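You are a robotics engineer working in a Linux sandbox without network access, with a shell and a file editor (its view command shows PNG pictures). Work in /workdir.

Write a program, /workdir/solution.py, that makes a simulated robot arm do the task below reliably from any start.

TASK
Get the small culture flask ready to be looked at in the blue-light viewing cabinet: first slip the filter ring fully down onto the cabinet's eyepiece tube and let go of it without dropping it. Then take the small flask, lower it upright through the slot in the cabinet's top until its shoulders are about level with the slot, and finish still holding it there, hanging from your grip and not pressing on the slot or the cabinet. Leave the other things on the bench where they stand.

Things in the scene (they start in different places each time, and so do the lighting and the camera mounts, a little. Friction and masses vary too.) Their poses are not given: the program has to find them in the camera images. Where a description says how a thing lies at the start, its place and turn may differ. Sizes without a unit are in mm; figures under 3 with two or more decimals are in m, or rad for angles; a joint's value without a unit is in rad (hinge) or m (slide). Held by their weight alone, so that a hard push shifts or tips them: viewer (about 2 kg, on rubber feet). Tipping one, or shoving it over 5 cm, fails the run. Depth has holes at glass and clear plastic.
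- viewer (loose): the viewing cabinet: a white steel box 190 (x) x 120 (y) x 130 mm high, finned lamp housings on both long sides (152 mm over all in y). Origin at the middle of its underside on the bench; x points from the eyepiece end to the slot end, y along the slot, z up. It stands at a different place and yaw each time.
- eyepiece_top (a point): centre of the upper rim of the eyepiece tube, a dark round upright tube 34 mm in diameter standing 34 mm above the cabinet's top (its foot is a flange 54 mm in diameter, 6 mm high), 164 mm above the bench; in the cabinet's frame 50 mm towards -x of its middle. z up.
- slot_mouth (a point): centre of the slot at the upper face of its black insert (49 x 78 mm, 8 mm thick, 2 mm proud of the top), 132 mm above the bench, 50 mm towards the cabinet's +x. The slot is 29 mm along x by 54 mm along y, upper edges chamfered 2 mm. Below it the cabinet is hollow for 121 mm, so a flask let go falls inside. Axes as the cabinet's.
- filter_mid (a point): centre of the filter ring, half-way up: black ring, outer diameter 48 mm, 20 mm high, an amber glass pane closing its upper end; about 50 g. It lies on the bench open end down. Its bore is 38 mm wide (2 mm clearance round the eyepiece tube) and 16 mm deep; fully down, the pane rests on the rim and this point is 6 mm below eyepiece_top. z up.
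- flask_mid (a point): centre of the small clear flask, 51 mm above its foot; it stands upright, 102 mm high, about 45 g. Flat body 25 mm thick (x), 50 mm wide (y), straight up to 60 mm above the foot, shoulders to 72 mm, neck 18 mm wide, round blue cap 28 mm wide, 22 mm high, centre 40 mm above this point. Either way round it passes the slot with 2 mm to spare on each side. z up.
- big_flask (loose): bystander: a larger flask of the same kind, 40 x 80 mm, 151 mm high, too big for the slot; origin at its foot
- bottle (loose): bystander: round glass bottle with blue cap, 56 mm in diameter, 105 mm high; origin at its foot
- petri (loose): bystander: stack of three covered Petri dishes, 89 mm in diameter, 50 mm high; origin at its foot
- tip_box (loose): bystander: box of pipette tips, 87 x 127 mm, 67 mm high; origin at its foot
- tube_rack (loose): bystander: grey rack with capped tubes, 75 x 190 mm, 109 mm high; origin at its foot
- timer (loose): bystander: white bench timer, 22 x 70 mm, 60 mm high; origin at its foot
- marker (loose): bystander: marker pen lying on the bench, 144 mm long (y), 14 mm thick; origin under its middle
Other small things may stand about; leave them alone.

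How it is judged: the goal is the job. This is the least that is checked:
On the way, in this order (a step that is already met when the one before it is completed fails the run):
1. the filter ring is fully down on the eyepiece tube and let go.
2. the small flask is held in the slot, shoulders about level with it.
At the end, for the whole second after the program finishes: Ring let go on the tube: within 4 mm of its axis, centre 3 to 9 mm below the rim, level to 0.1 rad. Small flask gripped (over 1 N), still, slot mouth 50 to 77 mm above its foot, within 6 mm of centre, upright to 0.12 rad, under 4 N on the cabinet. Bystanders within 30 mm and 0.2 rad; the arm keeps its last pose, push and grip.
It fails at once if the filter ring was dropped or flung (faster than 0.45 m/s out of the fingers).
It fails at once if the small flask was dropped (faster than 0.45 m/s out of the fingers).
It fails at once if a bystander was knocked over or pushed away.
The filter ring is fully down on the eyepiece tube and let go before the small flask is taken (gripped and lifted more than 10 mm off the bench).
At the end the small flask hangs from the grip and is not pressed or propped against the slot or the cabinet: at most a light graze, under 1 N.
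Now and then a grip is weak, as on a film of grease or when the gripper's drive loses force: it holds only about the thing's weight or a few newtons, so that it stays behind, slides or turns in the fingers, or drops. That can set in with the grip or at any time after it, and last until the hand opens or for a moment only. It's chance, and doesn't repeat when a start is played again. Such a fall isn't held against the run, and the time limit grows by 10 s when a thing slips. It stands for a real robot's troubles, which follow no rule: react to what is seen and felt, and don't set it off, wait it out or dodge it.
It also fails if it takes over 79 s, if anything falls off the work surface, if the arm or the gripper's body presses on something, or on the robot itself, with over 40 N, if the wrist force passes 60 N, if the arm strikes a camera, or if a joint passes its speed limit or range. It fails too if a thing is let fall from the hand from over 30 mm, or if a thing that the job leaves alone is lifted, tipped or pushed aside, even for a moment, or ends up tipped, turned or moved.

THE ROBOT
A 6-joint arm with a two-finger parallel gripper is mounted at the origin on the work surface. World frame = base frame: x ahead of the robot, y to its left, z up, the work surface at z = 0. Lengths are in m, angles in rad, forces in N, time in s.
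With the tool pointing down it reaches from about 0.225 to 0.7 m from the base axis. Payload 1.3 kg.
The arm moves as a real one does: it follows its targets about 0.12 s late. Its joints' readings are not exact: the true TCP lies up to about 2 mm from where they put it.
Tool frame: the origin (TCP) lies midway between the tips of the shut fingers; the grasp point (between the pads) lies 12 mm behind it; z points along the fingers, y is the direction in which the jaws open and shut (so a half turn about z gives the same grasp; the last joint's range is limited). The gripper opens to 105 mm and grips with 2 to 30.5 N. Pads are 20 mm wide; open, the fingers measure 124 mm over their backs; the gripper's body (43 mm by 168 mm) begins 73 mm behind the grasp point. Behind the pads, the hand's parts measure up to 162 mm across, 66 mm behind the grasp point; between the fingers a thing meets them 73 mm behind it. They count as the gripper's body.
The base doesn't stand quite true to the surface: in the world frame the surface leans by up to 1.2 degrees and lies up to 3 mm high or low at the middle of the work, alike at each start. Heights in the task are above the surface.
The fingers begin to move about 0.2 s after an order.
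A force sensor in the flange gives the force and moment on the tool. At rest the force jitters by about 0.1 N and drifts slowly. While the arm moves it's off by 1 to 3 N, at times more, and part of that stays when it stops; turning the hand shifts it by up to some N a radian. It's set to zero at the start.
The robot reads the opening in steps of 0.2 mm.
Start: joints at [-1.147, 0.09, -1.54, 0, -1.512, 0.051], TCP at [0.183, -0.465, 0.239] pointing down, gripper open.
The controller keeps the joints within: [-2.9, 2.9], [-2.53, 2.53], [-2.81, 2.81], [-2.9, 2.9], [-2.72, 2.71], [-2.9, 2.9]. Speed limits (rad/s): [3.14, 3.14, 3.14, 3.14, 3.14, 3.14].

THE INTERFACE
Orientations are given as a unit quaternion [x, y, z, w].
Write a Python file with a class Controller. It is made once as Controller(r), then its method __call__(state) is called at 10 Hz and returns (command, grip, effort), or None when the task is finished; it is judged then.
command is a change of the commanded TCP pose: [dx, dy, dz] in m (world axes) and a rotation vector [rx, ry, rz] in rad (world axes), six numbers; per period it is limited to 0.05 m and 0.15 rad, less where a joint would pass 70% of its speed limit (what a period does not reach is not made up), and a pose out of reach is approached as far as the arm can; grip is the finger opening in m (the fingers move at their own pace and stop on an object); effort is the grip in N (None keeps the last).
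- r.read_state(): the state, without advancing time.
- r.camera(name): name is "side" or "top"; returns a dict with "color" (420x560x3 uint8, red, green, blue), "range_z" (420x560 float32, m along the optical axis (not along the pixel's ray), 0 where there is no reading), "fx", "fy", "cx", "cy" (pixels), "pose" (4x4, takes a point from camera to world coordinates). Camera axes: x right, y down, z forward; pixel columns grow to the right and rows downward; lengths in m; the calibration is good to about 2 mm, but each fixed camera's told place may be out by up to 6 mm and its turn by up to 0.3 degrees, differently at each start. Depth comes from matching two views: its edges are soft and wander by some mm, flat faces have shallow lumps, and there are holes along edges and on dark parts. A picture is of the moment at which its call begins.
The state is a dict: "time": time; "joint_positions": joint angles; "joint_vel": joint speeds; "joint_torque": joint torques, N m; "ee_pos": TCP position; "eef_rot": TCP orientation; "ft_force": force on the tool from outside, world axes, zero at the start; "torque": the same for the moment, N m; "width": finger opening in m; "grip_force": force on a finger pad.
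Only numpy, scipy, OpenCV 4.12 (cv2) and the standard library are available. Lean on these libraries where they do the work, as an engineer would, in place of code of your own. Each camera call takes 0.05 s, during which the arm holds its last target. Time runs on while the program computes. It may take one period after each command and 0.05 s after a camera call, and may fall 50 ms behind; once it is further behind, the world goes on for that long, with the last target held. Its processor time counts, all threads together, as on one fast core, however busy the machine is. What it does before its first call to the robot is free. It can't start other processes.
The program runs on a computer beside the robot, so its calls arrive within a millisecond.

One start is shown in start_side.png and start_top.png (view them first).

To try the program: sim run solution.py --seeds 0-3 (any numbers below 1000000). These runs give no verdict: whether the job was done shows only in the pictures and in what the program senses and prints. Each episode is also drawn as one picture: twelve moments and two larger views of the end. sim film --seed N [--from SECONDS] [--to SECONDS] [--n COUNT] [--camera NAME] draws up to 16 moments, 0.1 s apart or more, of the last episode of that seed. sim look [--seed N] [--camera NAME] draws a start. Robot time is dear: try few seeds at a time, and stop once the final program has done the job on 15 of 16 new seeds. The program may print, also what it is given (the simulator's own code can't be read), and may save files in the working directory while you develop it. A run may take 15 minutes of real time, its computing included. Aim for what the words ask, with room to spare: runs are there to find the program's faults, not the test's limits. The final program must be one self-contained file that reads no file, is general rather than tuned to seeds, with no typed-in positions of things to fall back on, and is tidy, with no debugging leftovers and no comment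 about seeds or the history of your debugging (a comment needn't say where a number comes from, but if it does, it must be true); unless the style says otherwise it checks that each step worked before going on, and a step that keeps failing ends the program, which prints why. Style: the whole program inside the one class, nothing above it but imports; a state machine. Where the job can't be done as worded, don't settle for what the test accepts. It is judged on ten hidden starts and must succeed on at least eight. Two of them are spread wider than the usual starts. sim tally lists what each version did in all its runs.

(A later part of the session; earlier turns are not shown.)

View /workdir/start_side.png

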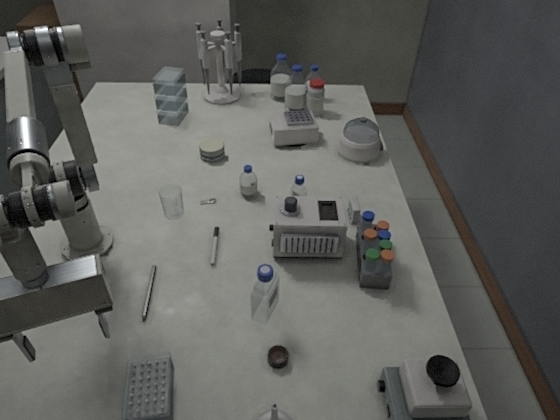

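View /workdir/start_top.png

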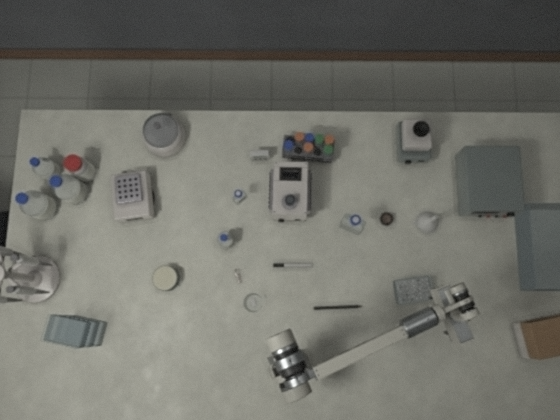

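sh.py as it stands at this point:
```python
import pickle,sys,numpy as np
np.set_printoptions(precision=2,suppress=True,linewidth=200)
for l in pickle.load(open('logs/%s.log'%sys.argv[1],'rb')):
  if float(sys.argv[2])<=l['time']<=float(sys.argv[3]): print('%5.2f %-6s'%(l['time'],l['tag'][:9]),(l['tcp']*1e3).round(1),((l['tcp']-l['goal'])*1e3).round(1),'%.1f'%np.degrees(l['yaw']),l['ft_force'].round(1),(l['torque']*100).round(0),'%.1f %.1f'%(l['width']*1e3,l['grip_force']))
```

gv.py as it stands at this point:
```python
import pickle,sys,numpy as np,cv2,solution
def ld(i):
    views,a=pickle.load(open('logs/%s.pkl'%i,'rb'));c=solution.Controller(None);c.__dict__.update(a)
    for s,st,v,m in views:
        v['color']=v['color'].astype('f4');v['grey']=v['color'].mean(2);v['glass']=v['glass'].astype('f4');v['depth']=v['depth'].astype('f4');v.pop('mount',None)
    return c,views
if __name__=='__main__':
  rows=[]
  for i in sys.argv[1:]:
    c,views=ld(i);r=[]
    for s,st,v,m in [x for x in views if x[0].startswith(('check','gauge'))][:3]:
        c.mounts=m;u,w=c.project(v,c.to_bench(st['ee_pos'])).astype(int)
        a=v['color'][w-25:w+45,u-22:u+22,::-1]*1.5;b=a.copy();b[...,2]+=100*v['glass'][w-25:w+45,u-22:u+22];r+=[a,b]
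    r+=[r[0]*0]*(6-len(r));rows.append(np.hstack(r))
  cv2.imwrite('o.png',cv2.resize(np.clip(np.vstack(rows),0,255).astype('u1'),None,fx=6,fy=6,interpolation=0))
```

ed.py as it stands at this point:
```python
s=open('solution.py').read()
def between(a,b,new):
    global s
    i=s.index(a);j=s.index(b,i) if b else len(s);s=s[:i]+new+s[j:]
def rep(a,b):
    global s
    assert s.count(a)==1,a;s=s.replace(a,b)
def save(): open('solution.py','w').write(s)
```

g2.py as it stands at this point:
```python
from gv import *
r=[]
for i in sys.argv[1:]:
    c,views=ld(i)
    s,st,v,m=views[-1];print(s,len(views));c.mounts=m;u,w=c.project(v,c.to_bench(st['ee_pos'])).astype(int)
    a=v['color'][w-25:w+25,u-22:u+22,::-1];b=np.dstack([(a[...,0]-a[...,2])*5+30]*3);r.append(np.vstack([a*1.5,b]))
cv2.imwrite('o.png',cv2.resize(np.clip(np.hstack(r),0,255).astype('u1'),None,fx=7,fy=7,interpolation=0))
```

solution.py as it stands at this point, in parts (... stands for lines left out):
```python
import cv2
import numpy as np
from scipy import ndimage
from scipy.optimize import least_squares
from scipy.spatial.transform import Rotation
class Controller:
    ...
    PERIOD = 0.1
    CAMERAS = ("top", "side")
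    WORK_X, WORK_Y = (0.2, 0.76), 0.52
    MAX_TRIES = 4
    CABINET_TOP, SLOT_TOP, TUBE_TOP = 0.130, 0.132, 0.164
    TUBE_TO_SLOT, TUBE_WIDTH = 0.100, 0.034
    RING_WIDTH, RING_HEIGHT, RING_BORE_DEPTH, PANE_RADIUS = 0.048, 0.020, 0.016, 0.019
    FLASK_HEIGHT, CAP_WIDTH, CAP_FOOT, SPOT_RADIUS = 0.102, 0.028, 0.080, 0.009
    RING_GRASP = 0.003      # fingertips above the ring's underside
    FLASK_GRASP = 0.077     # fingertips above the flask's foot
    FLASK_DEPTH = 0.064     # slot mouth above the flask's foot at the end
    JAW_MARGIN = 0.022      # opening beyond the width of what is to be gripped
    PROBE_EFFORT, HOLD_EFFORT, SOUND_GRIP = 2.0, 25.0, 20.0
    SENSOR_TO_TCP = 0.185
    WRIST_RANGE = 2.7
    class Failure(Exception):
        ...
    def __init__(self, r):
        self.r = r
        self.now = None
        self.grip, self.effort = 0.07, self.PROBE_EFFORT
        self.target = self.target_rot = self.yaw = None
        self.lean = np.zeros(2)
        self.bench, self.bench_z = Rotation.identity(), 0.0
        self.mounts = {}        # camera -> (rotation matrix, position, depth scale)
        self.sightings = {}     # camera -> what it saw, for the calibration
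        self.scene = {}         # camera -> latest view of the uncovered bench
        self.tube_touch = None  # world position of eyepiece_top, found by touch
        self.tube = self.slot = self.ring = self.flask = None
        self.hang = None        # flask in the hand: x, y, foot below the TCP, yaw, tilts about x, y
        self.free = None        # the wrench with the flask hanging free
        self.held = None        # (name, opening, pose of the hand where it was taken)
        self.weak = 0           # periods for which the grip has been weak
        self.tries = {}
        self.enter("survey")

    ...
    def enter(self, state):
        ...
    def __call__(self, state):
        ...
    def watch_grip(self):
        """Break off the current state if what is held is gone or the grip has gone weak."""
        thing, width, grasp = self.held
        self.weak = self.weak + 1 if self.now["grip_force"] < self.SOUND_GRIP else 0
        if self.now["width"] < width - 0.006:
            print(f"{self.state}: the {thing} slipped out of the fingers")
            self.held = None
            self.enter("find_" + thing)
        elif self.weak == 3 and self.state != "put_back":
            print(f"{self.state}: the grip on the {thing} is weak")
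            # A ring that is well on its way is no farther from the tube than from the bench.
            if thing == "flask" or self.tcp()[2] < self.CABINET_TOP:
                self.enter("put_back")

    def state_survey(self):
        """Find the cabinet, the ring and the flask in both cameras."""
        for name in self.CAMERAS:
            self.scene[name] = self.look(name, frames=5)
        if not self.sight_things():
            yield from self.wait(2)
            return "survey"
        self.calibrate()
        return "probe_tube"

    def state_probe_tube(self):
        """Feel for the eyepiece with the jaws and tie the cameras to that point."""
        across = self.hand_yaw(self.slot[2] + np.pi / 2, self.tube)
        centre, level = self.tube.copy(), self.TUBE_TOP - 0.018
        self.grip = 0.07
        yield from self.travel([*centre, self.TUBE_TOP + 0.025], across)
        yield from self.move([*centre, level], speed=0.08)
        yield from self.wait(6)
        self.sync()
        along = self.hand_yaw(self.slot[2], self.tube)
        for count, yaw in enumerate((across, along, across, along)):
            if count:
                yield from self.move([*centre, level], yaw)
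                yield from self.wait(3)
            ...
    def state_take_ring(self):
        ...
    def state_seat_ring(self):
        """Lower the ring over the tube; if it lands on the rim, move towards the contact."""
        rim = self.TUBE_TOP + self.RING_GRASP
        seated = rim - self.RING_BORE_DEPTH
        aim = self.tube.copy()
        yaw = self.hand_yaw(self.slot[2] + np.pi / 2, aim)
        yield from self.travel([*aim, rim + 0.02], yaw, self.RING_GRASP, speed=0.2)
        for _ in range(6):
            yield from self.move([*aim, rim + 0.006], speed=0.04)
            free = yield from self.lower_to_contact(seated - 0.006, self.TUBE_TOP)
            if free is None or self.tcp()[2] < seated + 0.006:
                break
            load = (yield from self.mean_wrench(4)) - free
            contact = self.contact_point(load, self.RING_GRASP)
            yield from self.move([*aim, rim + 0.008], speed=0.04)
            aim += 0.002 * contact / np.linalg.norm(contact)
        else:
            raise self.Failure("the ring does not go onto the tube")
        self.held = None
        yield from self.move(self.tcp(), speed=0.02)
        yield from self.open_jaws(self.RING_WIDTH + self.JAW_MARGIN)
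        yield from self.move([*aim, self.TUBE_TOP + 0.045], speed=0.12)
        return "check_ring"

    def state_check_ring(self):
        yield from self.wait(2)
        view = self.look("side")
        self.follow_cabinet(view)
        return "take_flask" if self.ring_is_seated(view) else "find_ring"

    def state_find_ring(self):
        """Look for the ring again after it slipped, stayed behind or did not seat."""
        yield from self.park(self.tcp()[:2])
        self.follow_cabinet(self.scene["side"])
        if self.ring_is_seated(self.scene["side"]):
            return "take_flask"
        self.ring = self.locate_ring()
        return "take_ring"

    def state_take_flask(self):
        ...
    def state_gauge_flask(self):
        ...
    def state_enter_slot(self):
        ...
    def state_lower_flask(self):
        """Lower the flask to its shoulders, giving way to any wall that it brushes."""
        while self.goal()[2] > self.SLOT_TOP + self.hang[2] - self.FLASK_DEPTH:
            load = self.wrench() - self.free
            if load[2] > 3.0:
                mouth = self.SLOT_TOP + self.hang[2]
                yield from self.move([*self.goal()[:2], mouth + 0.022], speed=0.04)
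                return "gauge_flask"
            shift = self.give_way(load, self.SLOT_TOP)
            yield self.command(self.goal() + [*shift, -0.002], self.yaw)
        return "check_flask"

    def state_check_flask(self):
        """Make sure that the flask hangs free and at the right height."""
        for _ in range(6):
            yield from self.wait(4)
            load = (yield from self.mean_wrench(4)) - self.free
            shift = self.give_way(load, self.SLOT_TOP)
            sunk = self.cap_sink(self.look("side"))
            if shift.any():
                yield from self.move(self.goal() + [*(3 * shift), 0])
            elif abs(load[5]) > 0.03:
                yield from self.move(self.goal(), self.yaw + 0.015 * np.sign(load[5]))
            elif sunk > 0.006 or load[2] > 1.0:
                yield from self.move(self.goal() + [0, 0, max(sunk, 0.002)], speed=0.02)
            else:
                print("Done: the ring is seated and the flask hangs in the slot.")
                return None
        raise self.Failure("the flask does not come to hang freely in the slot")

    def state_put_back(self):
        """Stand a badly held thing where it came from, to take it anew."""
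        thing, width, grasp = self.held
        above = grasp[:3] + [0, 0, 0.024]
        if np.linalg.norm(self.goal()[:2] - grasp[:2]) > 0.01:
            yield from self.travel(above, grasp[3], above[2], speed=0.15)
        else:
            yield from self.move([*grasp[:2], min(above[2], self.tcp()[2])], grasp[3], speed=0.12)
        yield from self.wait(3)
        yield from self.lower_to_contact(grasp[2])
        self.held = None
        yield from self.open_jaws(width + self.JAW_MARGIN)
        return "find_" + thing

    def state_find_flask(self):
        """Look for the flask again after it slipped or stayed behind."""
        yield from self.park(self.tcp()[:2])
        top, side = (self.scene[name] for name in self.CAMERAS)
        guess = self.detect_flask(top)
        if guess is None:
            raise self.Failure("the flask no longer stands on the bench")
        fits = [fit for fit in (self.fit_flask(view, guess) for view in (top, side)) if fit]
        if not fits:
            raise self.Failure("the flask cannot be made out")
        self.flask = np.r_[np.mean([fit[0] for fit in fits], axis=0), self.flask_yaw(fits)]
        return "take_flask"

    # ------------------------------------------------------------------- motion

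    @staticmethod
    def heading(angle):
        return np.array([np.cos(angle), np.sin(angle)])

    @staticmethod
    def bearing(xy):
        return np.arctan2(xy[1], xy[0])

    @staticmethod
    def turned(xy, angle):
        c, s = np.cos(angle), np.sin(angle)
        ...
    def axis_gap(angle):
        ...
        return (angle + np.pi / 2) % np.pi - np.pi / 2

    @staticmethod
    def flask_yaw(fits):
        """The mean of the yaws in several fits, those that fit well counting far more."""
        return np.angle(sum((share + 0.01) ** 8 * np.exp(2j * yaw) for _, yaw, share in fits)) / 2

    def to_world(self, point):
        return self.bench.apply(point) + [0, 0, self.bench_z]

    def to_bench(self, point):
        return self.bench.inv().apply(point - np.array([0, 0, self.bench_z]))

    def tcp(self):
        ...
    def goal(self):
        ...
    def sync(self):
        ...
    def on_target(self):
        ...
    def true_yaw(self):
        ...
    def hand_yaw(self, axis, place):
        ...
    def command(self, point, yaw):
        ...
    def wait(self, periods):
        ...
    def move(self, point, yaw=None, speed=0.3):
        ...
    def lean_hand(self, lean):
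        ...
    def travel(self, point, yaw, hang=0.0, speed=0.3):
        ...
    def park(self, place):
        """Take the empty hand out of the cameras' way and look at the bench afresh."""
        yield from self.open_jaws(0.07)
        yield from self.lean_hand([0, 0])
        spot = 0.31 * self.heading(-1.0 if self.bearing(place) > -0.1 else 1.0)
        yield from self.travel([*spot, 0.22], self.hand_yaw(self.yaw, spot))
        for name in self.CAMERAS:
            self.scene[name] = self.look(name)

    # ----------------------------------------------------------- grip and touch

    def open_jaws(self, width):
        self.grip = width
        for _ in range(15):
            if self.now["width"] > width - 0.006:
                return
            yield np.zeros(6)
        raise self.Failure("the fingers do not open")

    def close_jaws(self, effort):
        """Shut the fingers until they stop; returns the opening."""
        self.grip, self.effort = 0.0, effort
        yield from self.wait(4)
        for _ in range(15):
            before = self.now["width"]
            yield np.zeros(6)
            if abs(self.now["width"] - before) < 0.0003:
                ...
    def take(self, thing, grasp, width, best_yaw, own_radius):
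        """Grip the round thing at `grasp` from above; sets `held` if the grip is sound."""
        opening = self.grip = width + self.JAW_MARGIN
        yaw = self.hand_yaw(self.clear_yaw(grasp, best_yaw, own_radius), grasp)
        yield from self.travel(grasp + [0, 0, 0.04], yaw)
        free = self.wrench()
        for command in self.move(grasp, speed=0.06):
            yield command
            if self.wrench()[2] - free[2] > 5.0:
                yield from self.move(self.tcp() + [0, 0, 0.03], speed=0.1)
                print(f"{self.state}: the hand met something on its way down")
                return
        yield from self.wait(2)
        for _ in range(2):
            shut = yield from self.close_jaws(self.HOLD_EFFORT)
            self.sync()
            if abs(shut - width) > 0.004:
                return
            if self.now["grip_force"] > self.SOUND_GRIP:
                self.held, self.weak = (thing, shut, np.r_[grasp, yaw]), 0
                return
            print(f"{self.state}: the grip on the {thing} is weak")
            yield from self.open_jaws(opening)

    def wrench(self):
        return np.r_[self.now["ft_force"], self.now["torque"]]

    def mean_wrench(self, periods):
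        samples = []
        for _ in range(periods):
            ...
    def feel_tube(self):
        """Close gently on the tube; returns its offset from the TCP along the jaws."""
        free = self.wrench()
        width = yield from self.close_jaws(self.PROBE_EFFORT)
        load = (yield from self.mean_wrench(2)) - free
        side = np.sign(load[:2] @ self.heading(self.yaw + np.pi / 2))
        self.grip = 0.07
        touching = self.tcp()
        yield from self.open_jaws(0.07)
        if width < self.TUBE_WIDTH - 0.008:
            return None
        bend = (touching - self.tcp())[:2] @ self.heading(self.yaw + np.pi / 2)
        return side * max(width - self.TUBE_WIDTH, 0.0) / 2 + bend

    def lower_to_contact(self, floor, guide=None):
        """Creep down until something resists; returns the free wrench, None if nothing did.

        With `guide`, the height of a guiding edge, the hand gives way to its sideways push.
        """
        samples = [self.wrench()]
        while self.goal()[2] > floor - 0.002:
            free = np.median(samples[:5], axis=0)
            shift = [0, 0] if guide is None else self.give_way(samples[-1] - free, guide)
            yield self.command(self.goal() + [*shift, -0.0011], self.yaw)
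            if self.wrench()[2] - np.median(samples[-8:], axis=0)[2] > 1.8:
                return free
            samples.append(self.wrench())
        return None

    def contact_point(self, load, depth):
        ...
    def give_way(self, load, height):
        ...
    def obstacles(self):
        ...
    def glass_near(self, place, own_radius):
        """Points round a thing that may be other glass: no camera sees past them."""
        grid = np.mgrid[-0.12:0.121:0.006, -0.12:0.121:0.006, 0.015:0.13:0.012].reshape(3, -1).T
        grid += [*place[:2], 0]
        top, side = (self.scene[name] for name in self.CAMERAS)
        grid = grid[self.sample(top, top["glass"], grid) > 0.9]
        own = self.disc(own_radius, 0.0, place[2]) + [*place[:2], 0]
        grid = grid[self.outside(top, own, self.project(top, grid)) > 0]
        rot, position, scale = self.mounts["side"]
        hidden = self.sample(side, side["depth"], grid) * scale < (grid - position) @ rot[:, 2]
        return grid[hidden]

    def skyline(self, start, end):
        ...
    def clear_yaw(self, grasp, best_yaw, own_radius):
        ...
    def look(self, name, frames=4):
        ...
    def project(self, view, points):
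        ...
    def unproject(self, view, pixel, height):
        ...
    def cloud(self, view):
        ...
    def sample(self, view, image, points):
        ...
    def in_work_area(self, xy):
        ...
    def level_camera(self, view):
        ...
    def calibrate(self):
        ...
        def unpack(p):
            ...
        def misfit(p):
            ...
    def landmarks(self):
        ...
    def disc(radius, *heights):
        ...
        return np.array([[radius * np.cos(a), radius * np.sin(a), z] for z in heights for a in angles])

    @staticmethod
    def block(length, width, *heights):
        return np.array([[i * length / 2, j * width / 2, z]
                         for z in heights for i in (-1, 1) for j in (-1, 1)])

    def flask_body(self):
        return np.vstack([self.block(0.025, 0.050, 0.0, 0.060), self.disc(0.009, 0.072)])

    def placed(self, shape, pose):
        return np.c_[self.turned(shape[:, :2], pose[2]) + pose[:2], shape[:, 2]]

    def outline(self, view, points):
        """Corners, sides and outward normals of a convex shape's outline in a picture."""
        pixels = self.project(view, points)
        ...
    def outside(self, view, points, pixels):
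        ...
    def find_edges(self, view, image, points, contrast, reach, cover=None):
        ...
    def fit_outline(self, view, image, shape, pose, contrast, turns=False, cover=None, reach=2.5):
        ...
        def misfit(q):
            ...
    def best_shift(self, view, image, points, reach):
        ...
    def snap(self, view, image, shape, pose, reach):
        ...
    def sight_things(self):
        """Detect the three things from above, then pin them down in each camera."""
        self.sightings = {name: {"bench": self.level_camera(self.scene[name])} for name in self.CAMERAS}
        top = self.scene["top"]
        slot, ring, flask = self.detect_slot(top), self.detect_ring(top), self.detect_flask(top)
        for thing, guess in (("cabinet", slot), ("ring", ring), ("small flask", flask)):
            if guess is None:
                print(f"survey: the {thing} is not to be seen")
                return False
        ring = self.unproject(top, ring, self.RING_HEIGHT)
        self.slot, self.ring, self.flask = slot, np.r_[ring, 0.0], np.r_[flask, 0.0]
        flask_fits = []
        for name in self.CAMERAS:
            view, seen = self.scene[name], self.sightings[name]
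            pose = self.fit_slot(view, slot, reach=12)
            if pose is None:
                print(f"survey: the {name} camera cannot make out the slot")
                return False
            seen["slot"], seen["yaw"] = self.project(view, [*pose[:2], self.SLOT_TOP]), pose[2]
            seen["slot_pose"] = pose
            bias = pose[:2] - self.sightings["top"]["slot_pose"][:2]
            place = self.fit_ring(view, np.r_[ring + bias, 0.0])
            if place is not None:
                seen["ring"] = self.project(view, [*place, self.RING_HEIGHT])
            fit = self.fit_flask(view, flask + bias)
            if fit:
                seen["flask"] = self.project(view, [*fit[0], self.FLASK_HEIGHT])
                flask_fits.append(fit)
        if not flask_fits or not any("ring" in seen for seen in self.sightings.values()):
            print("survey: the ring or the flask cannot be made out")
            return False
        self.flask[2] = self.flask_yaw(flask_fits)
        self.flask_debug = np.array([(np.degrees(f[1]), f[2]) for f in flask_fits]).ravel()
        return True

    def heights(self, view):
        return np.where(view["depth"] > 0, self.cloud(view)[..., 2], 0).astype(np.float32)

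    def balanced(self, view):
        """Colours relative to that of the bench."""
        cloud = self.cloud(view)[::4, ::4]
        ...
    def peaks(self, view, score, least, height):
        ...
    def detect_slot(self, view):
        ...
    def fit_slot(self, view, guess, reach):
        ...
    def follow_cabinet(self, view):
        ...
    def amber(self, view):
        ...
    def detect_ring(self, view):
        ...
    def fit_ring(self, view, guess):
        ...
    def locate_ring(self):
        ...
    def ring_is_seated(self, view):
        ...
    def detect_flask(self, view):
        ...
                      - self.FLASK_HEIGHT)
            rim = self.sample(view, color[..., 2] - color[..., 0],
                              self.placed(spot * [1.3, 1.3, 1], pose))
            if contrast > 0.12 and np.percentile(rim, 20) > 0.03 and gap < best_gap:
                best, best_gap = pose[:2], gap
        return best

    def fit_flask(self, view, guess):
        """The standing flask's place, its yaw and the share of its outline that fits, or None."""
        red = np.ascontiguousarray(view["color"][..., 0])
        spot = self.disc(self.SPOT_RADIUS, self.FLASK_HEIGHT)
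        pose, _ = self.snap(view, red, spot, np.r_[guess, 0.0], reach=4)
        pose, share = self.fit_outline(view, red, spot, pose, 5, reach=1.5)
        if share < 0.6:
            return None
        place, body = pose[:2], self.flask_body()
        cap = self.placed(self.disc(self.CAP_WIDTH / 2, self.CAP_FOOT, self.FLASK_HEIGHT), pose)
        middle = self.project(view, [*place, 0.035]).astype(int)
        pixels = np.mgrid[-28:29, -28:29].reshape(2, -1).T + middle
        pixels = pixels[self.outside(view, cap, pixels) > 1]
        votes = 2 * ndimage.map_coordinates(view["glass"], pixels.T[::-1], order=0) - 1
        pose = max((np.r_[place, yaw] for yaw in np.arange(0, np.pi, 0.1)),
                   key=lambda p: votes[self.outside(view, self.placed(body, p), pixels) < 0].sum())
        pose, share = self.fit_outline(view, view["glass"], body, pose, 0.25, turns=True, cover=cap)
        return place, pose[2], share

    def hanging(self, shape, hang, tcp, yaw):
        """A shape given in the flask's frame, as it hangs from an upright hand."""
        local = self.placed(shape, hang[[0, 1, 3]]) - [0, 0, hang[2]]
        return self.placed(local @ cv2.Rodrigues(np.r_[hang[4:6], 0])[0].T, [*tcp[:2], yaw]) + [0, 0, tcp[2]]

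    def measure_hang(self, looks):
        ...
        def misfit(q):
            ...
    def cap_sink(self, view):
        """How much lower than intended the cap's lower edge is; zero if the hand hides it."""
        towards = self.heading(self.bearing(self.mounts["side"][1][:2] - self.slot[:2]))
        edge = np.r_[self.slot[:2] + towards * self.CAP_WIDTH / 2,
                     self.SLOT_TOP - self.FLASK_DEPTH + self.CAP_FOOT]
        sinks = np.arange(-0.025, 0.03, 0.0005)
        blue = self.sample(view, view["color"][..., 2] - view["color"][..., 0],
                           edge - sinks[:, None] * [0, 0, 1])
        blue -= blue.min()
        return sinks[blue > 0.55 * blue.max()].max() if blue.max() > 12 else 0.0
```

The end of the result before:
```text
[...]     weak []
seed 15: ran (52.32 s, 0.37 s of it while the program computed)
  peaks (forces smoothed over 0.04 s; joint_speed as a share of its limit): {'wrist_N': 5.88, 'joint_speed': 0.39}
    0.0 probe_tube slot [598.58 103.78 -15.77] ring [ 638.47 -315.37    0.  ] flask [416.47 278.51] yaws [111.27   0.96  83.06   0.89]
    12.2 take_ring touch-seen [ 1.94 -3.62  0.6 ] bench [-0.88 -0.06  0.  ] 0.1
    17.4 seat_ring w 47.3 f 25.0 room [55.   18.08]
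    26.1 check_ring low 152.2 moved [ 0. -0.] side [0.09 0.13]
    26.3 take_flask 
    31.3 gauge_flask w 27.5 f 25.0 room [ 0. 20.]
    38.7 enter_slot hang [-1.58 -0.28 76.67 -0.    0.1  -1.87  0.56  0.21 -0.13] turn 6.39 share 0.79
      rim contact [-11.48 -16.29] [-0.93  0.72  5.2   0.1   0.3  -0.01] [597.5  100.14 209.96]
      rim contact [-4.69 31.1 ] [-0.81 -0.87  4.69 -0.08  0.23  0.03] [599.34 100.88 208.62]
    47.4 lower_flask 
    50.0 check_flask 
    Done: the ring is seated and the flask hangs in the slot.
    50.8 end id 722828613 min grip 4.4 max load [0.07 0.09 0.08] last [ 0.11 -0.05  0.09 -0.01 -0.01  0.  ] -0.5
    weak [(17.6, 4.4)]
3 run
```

```bash
cd /workdir; python3 sh.py 663502681 16.5 17.9;python3 sh.py 663502681 41.4 43.4; sim film --seed 13 --from 41.8 --to 43.3 --n 12 --camera side; cat > g3.py <<'E'
from gv import *
r=[]
c,views=ld('722828613');m=views[2][3];c.mounts=m
for s,st,v,_ in views[:2]:
    u,w=c.project(v,[*c.flask[:2],.05]).astype(int)
    a=v['color'][w-30:w+30,u-30:u+30,::-1]*1.4;b=a.copy();b[...,2]+=100*v['glass'][w-30:w+30,u-30:u+30];r+=[a,b]
    print(c.fit_flask(v,c.flask[:2]))
cv2.imwrite('o.png',cv2.resize(np.clip(np.hstack(r),0,255).astype('u1'),None,fx=7,fy=7,interpolation=0))
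E
python3 g3.py
```

View /workdir/o.png

```text
16.58 take_ring [ 574.7 -284.2    2.9] [-0.1 -0.  -0.1] -98.3 [0.9 1.5 0.3] [ 0.  0. -2.] 55.9 0.0
16.68 take_ring [ 574.7 -284.3    2.9] [-0.  -0.  -0.1] -98.3 [1.3 1.4 0.1] [ 1.  1. -3.] 47.1 24.7
16.78 seat_ring [ 574.7 -284.3    2.9] [ 0.  -0.  -4.7] -98.3 [ 1.2  1.6 -0.2] [ 1.  2. -3.] 47.1 24.7
16.88 seat_ring [ 574.7 -284.3    2.9] [ -0.   -0.1 -14.1] -98.3 [1.3 1.5 0. ] [ 1. -2. -2.] 46.8 2.0
16.98 seat_ring [ 572.6 -283.5    3.4] [ -2.1   0.8 -27.8] -98.3 [ 1.6  1.1 -0.7] [ 1. -1. -4.] 46.8 1.2
17.08 put_back [ 570.8 -282.8   10.3] [ -3.9   1.5 -15.6] -98.3 [ 0.7  1.5 -1.2] [ 0. -1. -3.] 46.8 1.2
17.18 find_ring [ 573.  -284.    23.6] [-1.7  0.3 -2.3] -98.3 [-0.   2.2  0.6] [-1. -2. -3.] 30.3 0.0
17.28 find_ring [ 574.3 -284.6   26.5] [-0.4 -0.4  0.5] -98.3 [ 0.3  1.8 -0.5] [ 1.  4. -3.] 3.9 0.0
17.38 find_ring [ 574.4 -284.6   26.5] [-0.4 -0.4  0.6] -98.3 [ 0.8  2.  -0.5] [ 1.  1. -1.] 0.6 0.0
17.48 find_ring [ 574.4 -284.7   26.6] [-0.3 -0.4  0.7] -98.3 [1.  2.  0.4] [ 1. -1. -1.] 14.6 0.0
17.58 find_ring [ 574.4 -284.6   26.6] [-0.3 -0.3  0.6] -98.3 [ 0.8  1.9 -0. ] [ 1. -0. -2.] 36.3 0.0
17.68 find_ring [ 574.6 -284.6   26.5] [-0.2 -0.3  0.6] -98.3 [1.  1.7 0. ] [ 2. -1. -2.] 58.9 0.0
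17.78 find_ring [ 574.6 -284.6   26.6] [-0.1 -0.3 -4.2] -98.3 [ 0.9  1.4 -0.3] [ 2. -0. -2.] 68.6 0.0
17.88 find_ring [ 574.6 -284.6   26.6] [ -0.1  -0.3 -13.9] -98.3 [ 0.7  1.5 -0. ] [-0. -1. -1.] 69.8 0.0
41.45 take_flas [ 350.8 -235.6   77. ] [-0.1  0.   0. ] 10.8 [ 2.  -2.9  0.1] [ 0.  0. 10.] 49.9 0.0
41.55 take_flas [ 350.8 -235.6   77. ] [-0.  0.  0.] 10.8 [ 2.2 -2.9  0. ] [ 0. -0. 11.] 49.9 0.0
41.65 take_flas [ 350.8 -235.6   77. ] [-0.  0.  0.] 10.8 [ 2.1 -3.2  0. ] [ 0.  0. 10.] 49.9 0.0
41.75 take_flas [ 350.8 -235.6   77. ] [-0.  0.  0.] 10.8 [ 2.4 -3.   0.1] [ 0. -1. 10.] 35.9 0.0
41.85 take_flas [ 350.8 -235.6   77. ] [-0. -0.  0.] 10.8 [ 2.1 -3.  -0.1] [ 1.  1. 12.] 27.5 25.0
41.95 gauge_fla [ 350.8 -235.6   77. ] [ 0.   0.  -4.7] 10.8 [ 2.6 -2.9 -0.1] [ 1.  0. 10.] 27.5 25.0
42.05 gauge_fla [ 350.7 -235.6   77. ] [ -0.1   0.  -14.1] 10.8 [ 2.7 -3.1 -0.2] [-1. -4. 10.] 27.9 3.3
42.15 gauge_fla [ 348.1 -234.1   77.6] [ -2.7   1.5 -27.6] 10.8 [ 1.4 -2.7 -2. ] [ 1.  1. 10.] 27.9 3.1
42.25 put_back [ 347.5 -233.9   86. ] [ -3.3   1.7 -14.4] 10.8 [ 3.7 -3.  -1.8] [ 2.  0. 10.] 27.9 3.1
42.35 put_back [ 350.  -235.6   99.2] [-0.8  0.   8.4] 10.8 [ 1.6 -3.   1.2] [ 1. -1.  9.] 27.3 3.0
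42.45 find_flas [ 352.  -237.   102.3] [ 1.2 -1.5 11.5] 10.8 [ 1.  -2.3 12.8] [ 2. 36.  9.] 4.1 9.2
42.55 find_flas [ 355.1 -239.4  102.8] [ 4.3 -3.9 12. ] 10.8 [-1.4 -2.4 19.5] [-10.  66.   9.] 0.7 13.5
42.65 find_flas [ 356.1 -240.1  102.8] [ 5.3 -4.5 12.1] 10.8 [-1.7 -2.8 20.2] [-14.  70.   7.] 0.6 14.2
42.75 find_flas [ 356.4 -240.3  102.6] [ 5.6 -4.7 11.8] 10.8 [-1.1 -3.5 14.7] [-42.  47.   5.] 14.6 7.2
42.85 find_flas [ 356.1 -240.   101.1] [ 5.3 -4.4 10.3] 10.8 [ 2.1 -3.8  7. ] [-36.   2.  10.] 36.3 3.5
42.95 find_flas [ 354.7 -238.8   98.6] [ 3.9 -3.2  7.8] 10.8 [ 2.5 -3.1  1.6] [-7. -2. 10.] 58.9 0.5
43.05 find_flas [ 352.2 -237.    94.5] [ 1.4 -1.4 -0.9] 10.8 [ 1.9 -2.4  0.2] [-1.  0. 11.] 68.6 0.1
43.15 find_flas [ 351.1 -236.2   92.7] [  0.3  -0.6 -11.9] 10.8 [ 2.5 -3.1 -0.6] [ 0. -1. 11.] 69.8 0.0
43.25 find_flas [ 348.7 -234.8   92.9] [ -2.1   0.8 -25.6] 10.8 [ 2.  -2.8 -0.7] [0. 0. 9.] 69.9 0.0
43.35 find_flas [ 347.5 -234.2   99.5] [ -3.3   1.4 -37.4] 10.8 [ 2.3 -3.8 -1.4] [ 1. -1. 10.] 69.9 0.0
picture: /workdir/pics/part_0_13.png
(array([0.41870611, 0.27501656]), np.float64(1.941054799690113), np.float64(0.9636363636363636))
(array([0.41865621, 0.27453658]), np.float64(1.356554209250626), np.float64(0.8666666666666667))
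```

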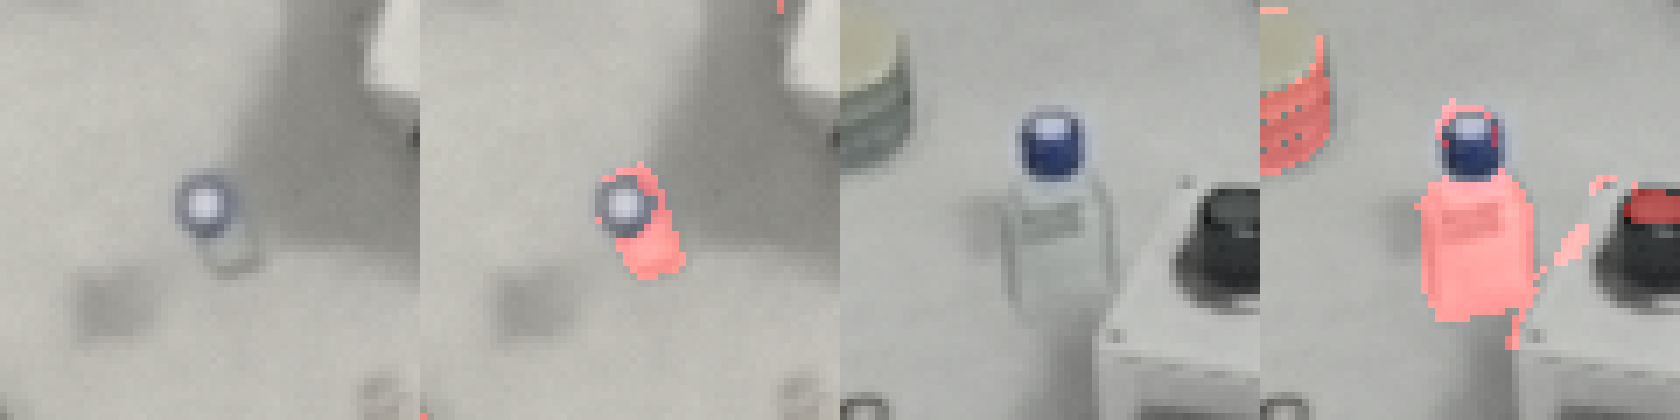

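View /workdir/pics/part_0_13.png

```bash
cd /workdir; cat > g4.py <<'E'
from gv import *
c,views=ld(sys.argv[1]);c.mounts=views[-1][3]
cv2.imwrite('o.png',cv2.resize(np.clip(np.hstack([v['color'][...,::-1]*1.4 for s,st,v,_ in views[-2:]]),0,255).astype('u1'),None,fx=1.6,fy=1.6))
E
python3 g4.py 663502681
```

View /workdir/o.png

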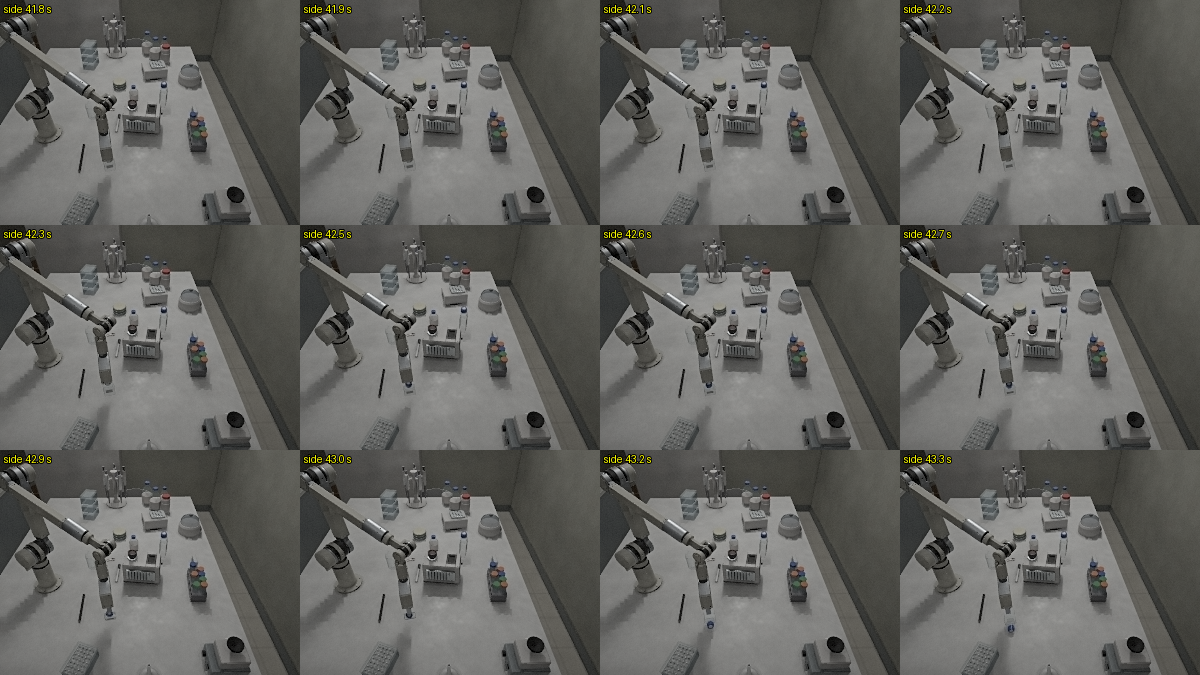

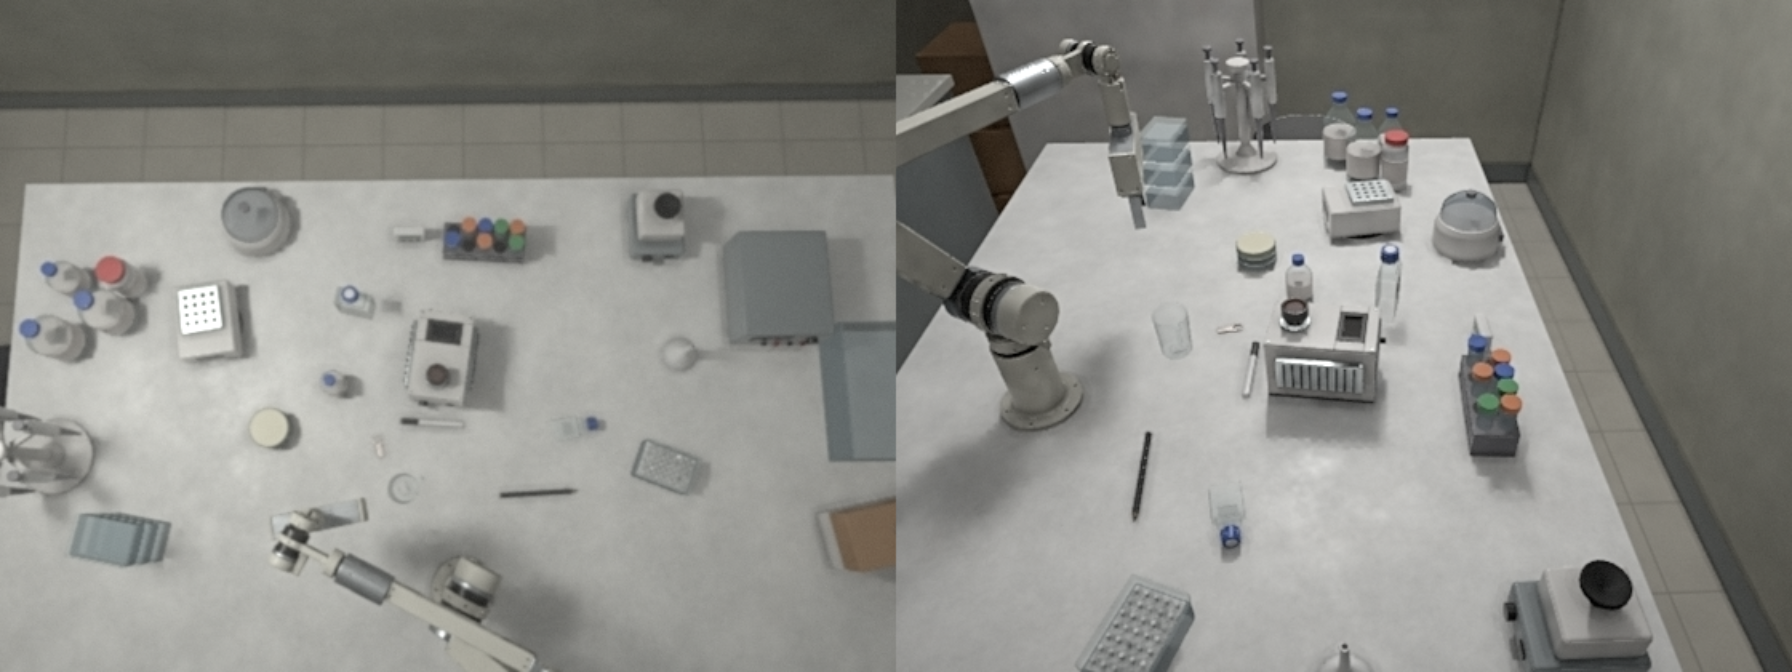

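```bash
cd /workdir; python3 - <<'E'
from ed import *
between("        thing, width, grasp = self.held\n        self.weak","    def state_survey",'''        thing, width, grasp = self.held
        self.weak = self.weak + 1 if self.now["grip_force"] < self.SOUND_GRIP else 0
        lifting_off = self.tcp()[2] < grasp[2] + 0.015
        if self.now["width"] < width - 0.006:
            print(f"{self.state}: the {thing} slipped out of the fingers")
            self.held = None
            self.enter("find_" + thing)
        elif self.weak == (1 if lifting_off else 3) and self.state != "put_back":
            print(f"{self.state}: the grip on the {thing} is weak")
            # A ring that is well on its way is no farther from the tube than from the bench.
            if thing == "flask" or self.tcp()[2] < self.CABINET_TOP:
                self.enter("put_back")

''')
between("        above = grasp[:3]","        self.held = None\n        yield from self.open_jaws(width",'''        above = grasp[:3] + [0, 0, 0.028]
        if np.linalg.norm(self.goal()[:2] - grasp[:2]) > 0.01:
            yield from self.travel(above, grasp[3], above[2], speed=0.15)
        elif self.goal()[2] > above[2]:
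            yield from self.move(above, grasp[3], speed=0.12)
        yield from self.wait(3)
        yield from self.lower_to_contact(grasp[2] + 0.002, step=0.002)
''')
rep('''        self.held = None
        yield from self.open_jaws(width''','''        yield from self.move([*grasp[:2], max(self.tcp()[2] - 0.003, grasp[2])], speed=0.03)
        self.held = None
        yield from self.open_jaws(width''')
rep("def lower_to_contact(self, floor, guide=None):","def lower_to_contact(self, floor, guide=None, step=0.0011):")
rep("[*shift, -0.0011]","[*shift, -step]")
between("        for _ in range(2):\n            shut","    def wrench",'''        shut = yield from self.close_jaws(self.HOLD_EFFORT)
        self.sync()
        if abs(shut - width) < 0.004:
            self.held, self.weak = (thing, shut, np.r_[grasp, yaw]), 0
            yield from self.move(self.goal() + [0, 0, 0.012], speed=0.03)
        else:
            yield from self.open_jaws(opening)

''')
rep("Grip the round thing at `grasp` from above; sets `held` if the grip is sound.","Grip the round thing at `grasp` from above and ease it off; sets `held` if it is there.")
rep('''        yield from self.open_jaws(0.07)
        yield from self.lean_hand([0, 0])
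''','''        if self.grip == 0:
            # Shut fingers may be right over what they lost: opening there could drag it over.
            yield from self.move([*self.goal()[:2], max(self.goal()[2], self.tcp()[2]) + 0.015])
        yield from self.open_jaws(max(self.grip, self.CAP_WIDTH))
        yield from self.lean_hand([0, 0])
''')
rep("        for _ in range(6):\n            yield from self.move([*aim, rim + 0.006]","        for _ in range(5):\n            yield from self.move([*aim, rim + 0.006]")
rep("self.tcp()[2] < seated + 0.006","self.tcp()[2] < rim - 0.005")
rep('''            raise self.Failure("the ring does not go onto the tube")''','''            print("seat_ring: the ring does not go onto the tube")
            return "put_back"''')
between("        fits = [fit for fit in (self.fit_flask","        return \"take_flask\"\n\n    # ---",'''        places = self.fit_spots({name: guess for name in self.CAMERAS})
        if not places:
            raise self.Failure("the flask cannot be made out")
        self.flask = np.r_[np.mean(list(places.values()), axis=0), self.flask_yaw(places)]
''')
rep('''        top, side = (self.scene[name] for name in self.CAMERAS)
        guess = self.detect_flask(top)
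''','''        guess = self.detect_flask(self.scene["top"])
''')
between("    @staticmethod\n    def flask_yaw","    def to_world","")
between("        flask_fits = []","    def heights",'''        bias = {}
        for name in self.CAMERAS:
            view, seen = self.scene[name], self.sightings[name]
            pose = self.fit_slot(view, slot, reach=12)
            if pose is None:
                print(f"survey: the {name} camera cannot make out the slot")
                return False
            seen["slot"], seen["yaw"] = self.project(view, [*pose[:2], self.SLOT_TOP]), pose[2]
            bias[name] = pose[:2] - slot[:2]
            place = self.fit_ring(view, np.r_[ring + bias[name], 0.0])
            if place is not None:
                seen["ring"] = self.project(view, [*place, self.RING_HEIGHT])
        places = self.fit_spots({name: flask + bias[name] for name in self.CAMERAS})
        if not places or not any("ring" in seen for seen in self.sightings.values()):
            print("survey: the ring or the flask cannot be made out")
            return False
        for name, place in places.items():
            self.sightings[name]["flask"] = self.project(self.scene[name], [*place, self.FLASK_HEIGHT])
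        self.flask[2] = self.flask_yaw(places)
        return True

''')
between("    def fit_flask","    def hanging",'''    def fit_spots(self, guesses):
        """The place of the white spot on the standing flask's cap, by each camera that sees it."""
        spot, places = self.disc(self.SPOT_RADIUS, self.FLASK_HEIGHT), {}
        for name, guess in guesses.items():
            view = self.scene[name]
            red = np.ascontiguousarray(view["color"][..., 0])
            pose, _ = self.snap(view, red, spot, np.r_[guess, 0.0], reach=4)
            pose, share = self.fit_outline(view, red, spot, pose, 5, reach=1.5)
            if share > 0.6:
                places[name] = pose[:2]
        return places

    def flask_yaw(self, places):
        """The standing flask's yaw, from the outline that its clear body leaves in depth."""
        body = np.vstack([self.block(0.025, 0.050, 0.0, 0.060), self.disc(0.009, 0.072)])
        yaws = np.arange(0, np.pi, 0.1)
        scores, looks = np.zeros(len(yaws)), []
        for name, place in places.items():
            view = self.scene[name]
            glass = ndimage.grey_opening(view["glass"], size=2)
            cap = self.disc(self.CAP_WIDTH / 2, self.CAP_FOOT, self.FLASK_HEIGHT) + [*place, 0]
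            pixels = np.mgrid[-28:29, -28:29].reshape(2, -1).T
            pixels += self.project(view, [*place, 0.035]).astype(int)
            pixels = pixels[self.outside(view, cap, pixels) > 1]
            votes = 2 * ndimage.map_coordinates(glass, pixels.T[::-1], order=0) - 1
            inside = np.array([self.outside(view, self.placed(body, [*place, yaw]), pixels) < 0
                               for yaw in yaws])
            scores += inside @ votes / inside.sum(axis=1).mean()
            looks.append((view, glass, place, cap))
        rough = yaws[np.argmax(scores)]
        fits = [self.fit_outline(view, glass, body, np.r_[place, rough], 0.25, turns=True, cover=cap)
                for view, glass, place, cap in looks]
        self.flask_debug = np.r_[np.degrees(rough), np.array([(np.degrees(p[2]), s) for p, s in fits]).ravel()]
        # A view in which part of the body is hidden fits less well and counts for little.
        return np.average([pose[2] for pose, _ in fits], weights=[share ** 8 + 1e-6 for _, share in fits])

''')
between("    def flask_body","    def placed","")
rep("blue > 0.55 * blue.max()","blue > 0.45 * blue.max()")
save()
E
cat > off2.py <<'E'
from gv import *
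import glob,os
np.set_printoptions(precision=2,suppress=True,linewidth=200)
for f in sorted(glob.glob('logs/*.pkl'),key=os.path.getmtime)[int(sys.argv[1]):]:
    c,views=ld(f[5:-4]);s,st,v,m=views[-1];c.mounts=m
    k=round(c.cap_sink(v)*1e3,1) if s=='check_flask' else None
    c=solution.Controller(None);c.scene={x[2]['name']:x[2] for x in views[:2]}
    print(f,c.sight_things(),c.flask_debug,k,'cost %.1f'%c.calibrate().cost,[[t for t in('ring','flask') if t not in x] for x in c.sightings.values()])
E
python3 off2.py 4;  python3 g2.py 407465400 420135747 526899844
```

```text
logs/526899844.pkl True [120.32 122.16   0.83 118.84   0.97] -2.0 cost 9.1 [[], []]
logs/420135747.pkl True [166.16 162.27   0.99 161.78   0.98] 0.0 cost 10.5 [[], []]
logs/407465400.pkl True [45.84 51.62  0.96 49.82  0.96] -7.0 cost 4.8 [[], []]
logs/575007100.pkl True [40.11 41.13  0.82 40.2   0.94] -12.5 cost 4.4 [[], []]
logs/723957887.pkl True [177.62 178.56   0.97 178.33   0.92] -2.0 cost 3.2 [[], []]
logs/897837696.pkl True [74.48 74.72  0.99 72.29  0.99] -2.0 cost 2.3 [[], []]
logs/875918461.pkl True [51.57 61.91  0.72 56.2   0.96] -2.0 cost 5.6 [[], []]
logs/235518327.pkl True [11.46 11.87  0.97  9.    0.9 ] -1.0 cost 2.7 [[], []]
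logs/185037574.pkl True [160.43 159.23   1.   160.7    0.99] -0.5 cost 2.4 [[], ['ring']]
logs/483021078.pkl True [120.32 119.8    0.98 120.66   0.95] -2.5 cost 4.4 [[], []]
logs/629621296.pkl True [160.43 157.53   0.91 165.15   0.77] -2.0 cost 3.5 [[], []]
logs/328439135.pkl True [80.21 80.52  1.   79.09  0.95] -2.0 cost 4.7 [[], []]
logs/849104240.pkl True [97.4  99.23  1.   99.12  0.97] -3.5 cost 4.7 [[], []]
logs/722828613.pkl True [114.59 111.67   0.88 107.75   0.96] 1.5 cost 3.0 [[], []]
logs/663502681.pkl True [ 97.4   99.     1.   100.92   0.92] None cost 4.4 [[], []]
check_flask 19
check_flask 18
check_flask 18
```

```bash
cd /workdir; python3 - <<'E'
from ed import *
rep('''            glass = ndimage.grey_opening(view["glass"], size=2)
''','')
rep("map_coordinates(glass, pixels",'map_coordinates(view["glass"], pixels')
rep("looks.append((view, glass, place, cap))","looks.append((view, place, cap))")
rep('''        fits = [self.fit_outline(view, glass, body, np.r_[place, rough], 0.25, turns=True, cover=cap)
                for view, glass, place, cap in looks]''','''        fits = [self.fit_outline(view, view["glass"], body, np.r_[place, rough], 0.25, True, cap)
                for view, place, cap in looks]''')
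between("        sinks = np.arange(-0.025",None,'''        sinks = np.arange(-0.025, 0.035, 0.0005)
        red, blue = (self.sample(view, view["color"][..., i], edge - sinks[:, None] * [0, 0, 1])
                     for i in (0, 2))
        if np.ptp(blue - red) < 12:
            return 0.0
        below_bluest = sinks - sinks[np.argmax(blue - red)]
        return sinks[np.argmax(np.gradient(red) * ((below_bluest >= 0) & (below_bluest < 0.022)))]
''')
save()
E
python3 off2.py 4
```

```text
logs/526899844.pkl True [120.32 118.87   0.98 118.83   0.97] -4.5 cost 9.1 [[], []]
logs/420135747.pkl True [160.43 161.44   0.99 161.78   0.98] -1.5 cost 10.5 [[], []]
logs/407465400.pkl True [45.84 49.61  0.99 49.95  0.95] -7.0 cost 4.8 [[], []]
logs/575007100.pkl True [40.11 45.11  0.95 40.08  0.96] -14.5 cost 4.4 [[], []]
logs/723957887.pkl True [177.62 178.56   0.97 178.34   0.95] -1.5 cost 3.2 [[], []]
logs/897837696.pkl True [74.48 74.21  1.   72.29  0.99] -1.5 cost 2.3 [[], []]
logs/875918461.pkl True [51.57 56.66  0.98 56.19  0.96] -4.0 cost 5.6 [[], []]
logs/235518327.pkl True [11.46 11.79  0.97  8.99  0.9 ] -4.0 cost 2.7 [[], []]
logs/185037574.pkl True [160.43 159.23   1.   160.38   1.  ] 0.0 cost 2.4 [[], ['ring']]
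logs/483021078.pkl True [120.32 119.83   0.98 120.66   0.95] -5.0 cost 4.4 [[], []]
logs/629621296.pkl True [160.43 157.38   0.98 164.64   0.8 ] -2.5 cost 3.5 [[], []]
logs/328439135.pkl True [80.21 80.45  1.   78.92  0.96] -3.0 cost 4.7 [[], []]
logs/849104240.pkl True [97.4  99.25  1.   99.13  0.97] -2.0 cost 4.7 [[], []]
logs/722828613.pkl True [114.59 111.26   0.96 108.39   0.95] 2.0 cost 3.0 [[], []]
logs/663502681.pkl True [ 97.4  100.78   1.   100.85   0.92] None cost 4.4 [[], []]
```

```bash
cd /workdir; python3 - <<'E'
from gv import *
import glob,os
for f in sorted(glob.glob('logs/*.pkl'),key=os.path.getmtime)[4:]:
    c,views=ld(f[5:-4]);s,st,v,m=views[-1];c.mounts=m
    if s=='check_flask':print(f,'seen sink %.1f'%(c.cap_sink(v)*1e3),'from arm %.1f'%((.132-.064+c.hang[2]-c.to_bench(st['ee_pos'])[2])*1e3))
E
cat > inj.txt <<'E'

_B2 = Controller
class Controller(_B2):
    fake = 0
    def __call__(s, st):
        # pretend the grip reads weak: ring at lift-off, flask while it is in the slot
        if s.held and ((s.state == 'take_ring' and s.tries['take_ring'] == 1 and s.tcp()[2] > .005) or (s.state == 'lower_flask' and s.tries['lower_flask'] == 1 and s.tcp()[2] < .17)):
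            st = dict(st, grip_force=5.)
        return super().__call__(st)
E
cat solution.py wrap.txt inj.txt > dev.py; sim run dev.py --seeds 13-14 | grep -v -e drawn -e printed:
```

```text
logs/526899844.pkl seen sink -4.5 from arm 0.9
logs/420135747.pkl seen sink -1.5 from arm 0.9
logs/407465400.pkl seen sink -7.0 from arm -6.0
logs/575007100.pkl seen sink -14.5 from arm -9.7
logs/723957887.pkl seen sink -1.5 from arm 0.9
logs/897837696.pkl seen sink -1.5 from arm 0.9
logs/875918461.pkl seen sink -4.0 from arm 0.9
logs/235518327.pkl seen sink -4.0 from arm 0.9
logs/185037574.pkl seen sink 0.0 from arm 0.9
logs/483021078.pkl seen sink -5.0 from arm 0.9
logs/629621296.pkl seen sink -2.5 from arm 0.9
logs/328439135.pkl seen sink -3.0 from arm 0.8
logs/849104240.pkl seen sink -2.0 from arm 0.9
logs/722828613.pkl seen sink 2.0 from arm 0.9
seed 13: ran (69.99 s, 0.54 s of it while the program computed)
  peaks (forces smoothed over 0.04 s; joint_speed as a share of its limit): {'wrist_N': 6.77, 'joint_speed': 0.39}
    0.0 probe_tube slot [552.95  37.8   -8.34] ring [ 574.84 -276.78    0.  ] flask [ 350.14 -232.58] yaws [ 97.4  100.77   1.   100.8    0.92]
    12.0 take_ring touch-seen [ 0.61 -3.11 -0.65] bench [-0.94 -0.17  0.  ] 0.1
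    take_ring: the grip on the ring is weak
    17.0 put_back 
    17.9 find_ring w 68.1 f 0.0 room [ 0. 20.]
    22.6 take_ring touch-seen [ 0.61 -3.11 -0.65] bench [-0.94 -0.17  0.  ] 0.1
    29.8 seat_ring w 46.6 f 25.0 room [ 0. 20.]
    38.1 check_ring low 151.2 moved [0. 0.] side [0.08 0.16]
    38.3 take_flask 
    43.5 gauge_flask w 27.5 f 25.0 room [ 0. 20.]
    51.2 enter_slot hang [ 0.05 -0.13 77.47  0.   -0.54  0.26  0.54  0.38 -0.25] turn -0.33 share 0.93
    54.8 lower_flask 
    lower_flask: the grip on the flask is weak
    56.6 put_back 
    64.5 find_flask w 48.4 f 0.0 room [ 0. 20.]
    Stopped in find_flask: the flask no longer stands on the bench
    68.3 end id 826493859 min grip 1.4 max load [0.06 0.07 0.07] last [ 0.91 -4.76  0.57 -0.02 -0.01  0.12] 
    weak [(17.0, 2.2), (17.1, 1.4), (17.2, 1.4), (17.3, 1.4), (17.4, 1.4), (56.4, 5.0), (56.5, 5.0), (56.6, 5.0)]
seed 14: stopped at 89.00 s: out of time (89.0 s, 0.39 s of it while the program computed)
  peaks (forces smoothed over 0.04 s; joint_speed as a share of its limit): {'wrist_N': 7.07, 'joint_speed': 0.47}
    0.0 probe_tube slot [703.1   43.01  12.56] ring [ 508.94 -327.12    0.  ] flask [548.38 375.58] yaws [97.4  99.26  1.   99.16  0.97]
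    11.8 take_ring touch-seen [ 1.74 -3.4   2.17] bench [-1.09 -0.39  0.  ] -0.0
    take_ring: the grip on the ring is weak
    17.6 put_back 
    18.9 find_ring w 68.1 f 0.0 room [ 0. 20.]
    23.4 take_ring touch-seen [ 1.74 -3.4   2.17] bench [-1.09 -0.39  0.  ] -0.0
    30.6 seat_ring w 47.1 f 25.0 room [ 0. 20.]
    38.5 check_ring low 153.3 moved [-0. -0.] side [0.08 0.09]
    38.8 take_flask 
    44.4 gauge_flask w 27.5 f 25.0 room [ 0. 20.]
    52.0 enter_slot hang [ 0.72 -0.04 75.73  0.    0.4  -0.9   0.82  0.3  -0.29] turn -1.20 share 0.91
    55.5 lower_flask 
    lower_flask: the grip on the flask is weak
    57.1 put_back 
    64.8 find_flask w 48.4 f 0.0 room [ 0. 20.]
    69.2 take_flask 
    76.3 gauge_flask w 27.5 f 25.0 room [ 0. 20.]
    gauge_flask: the grip on the flask is weak
    77.8 put_back 
    82.4 find_flask w 48.4 f 0.0 room [ 0. 20.]
    86.8 take_flask 
2 run
```

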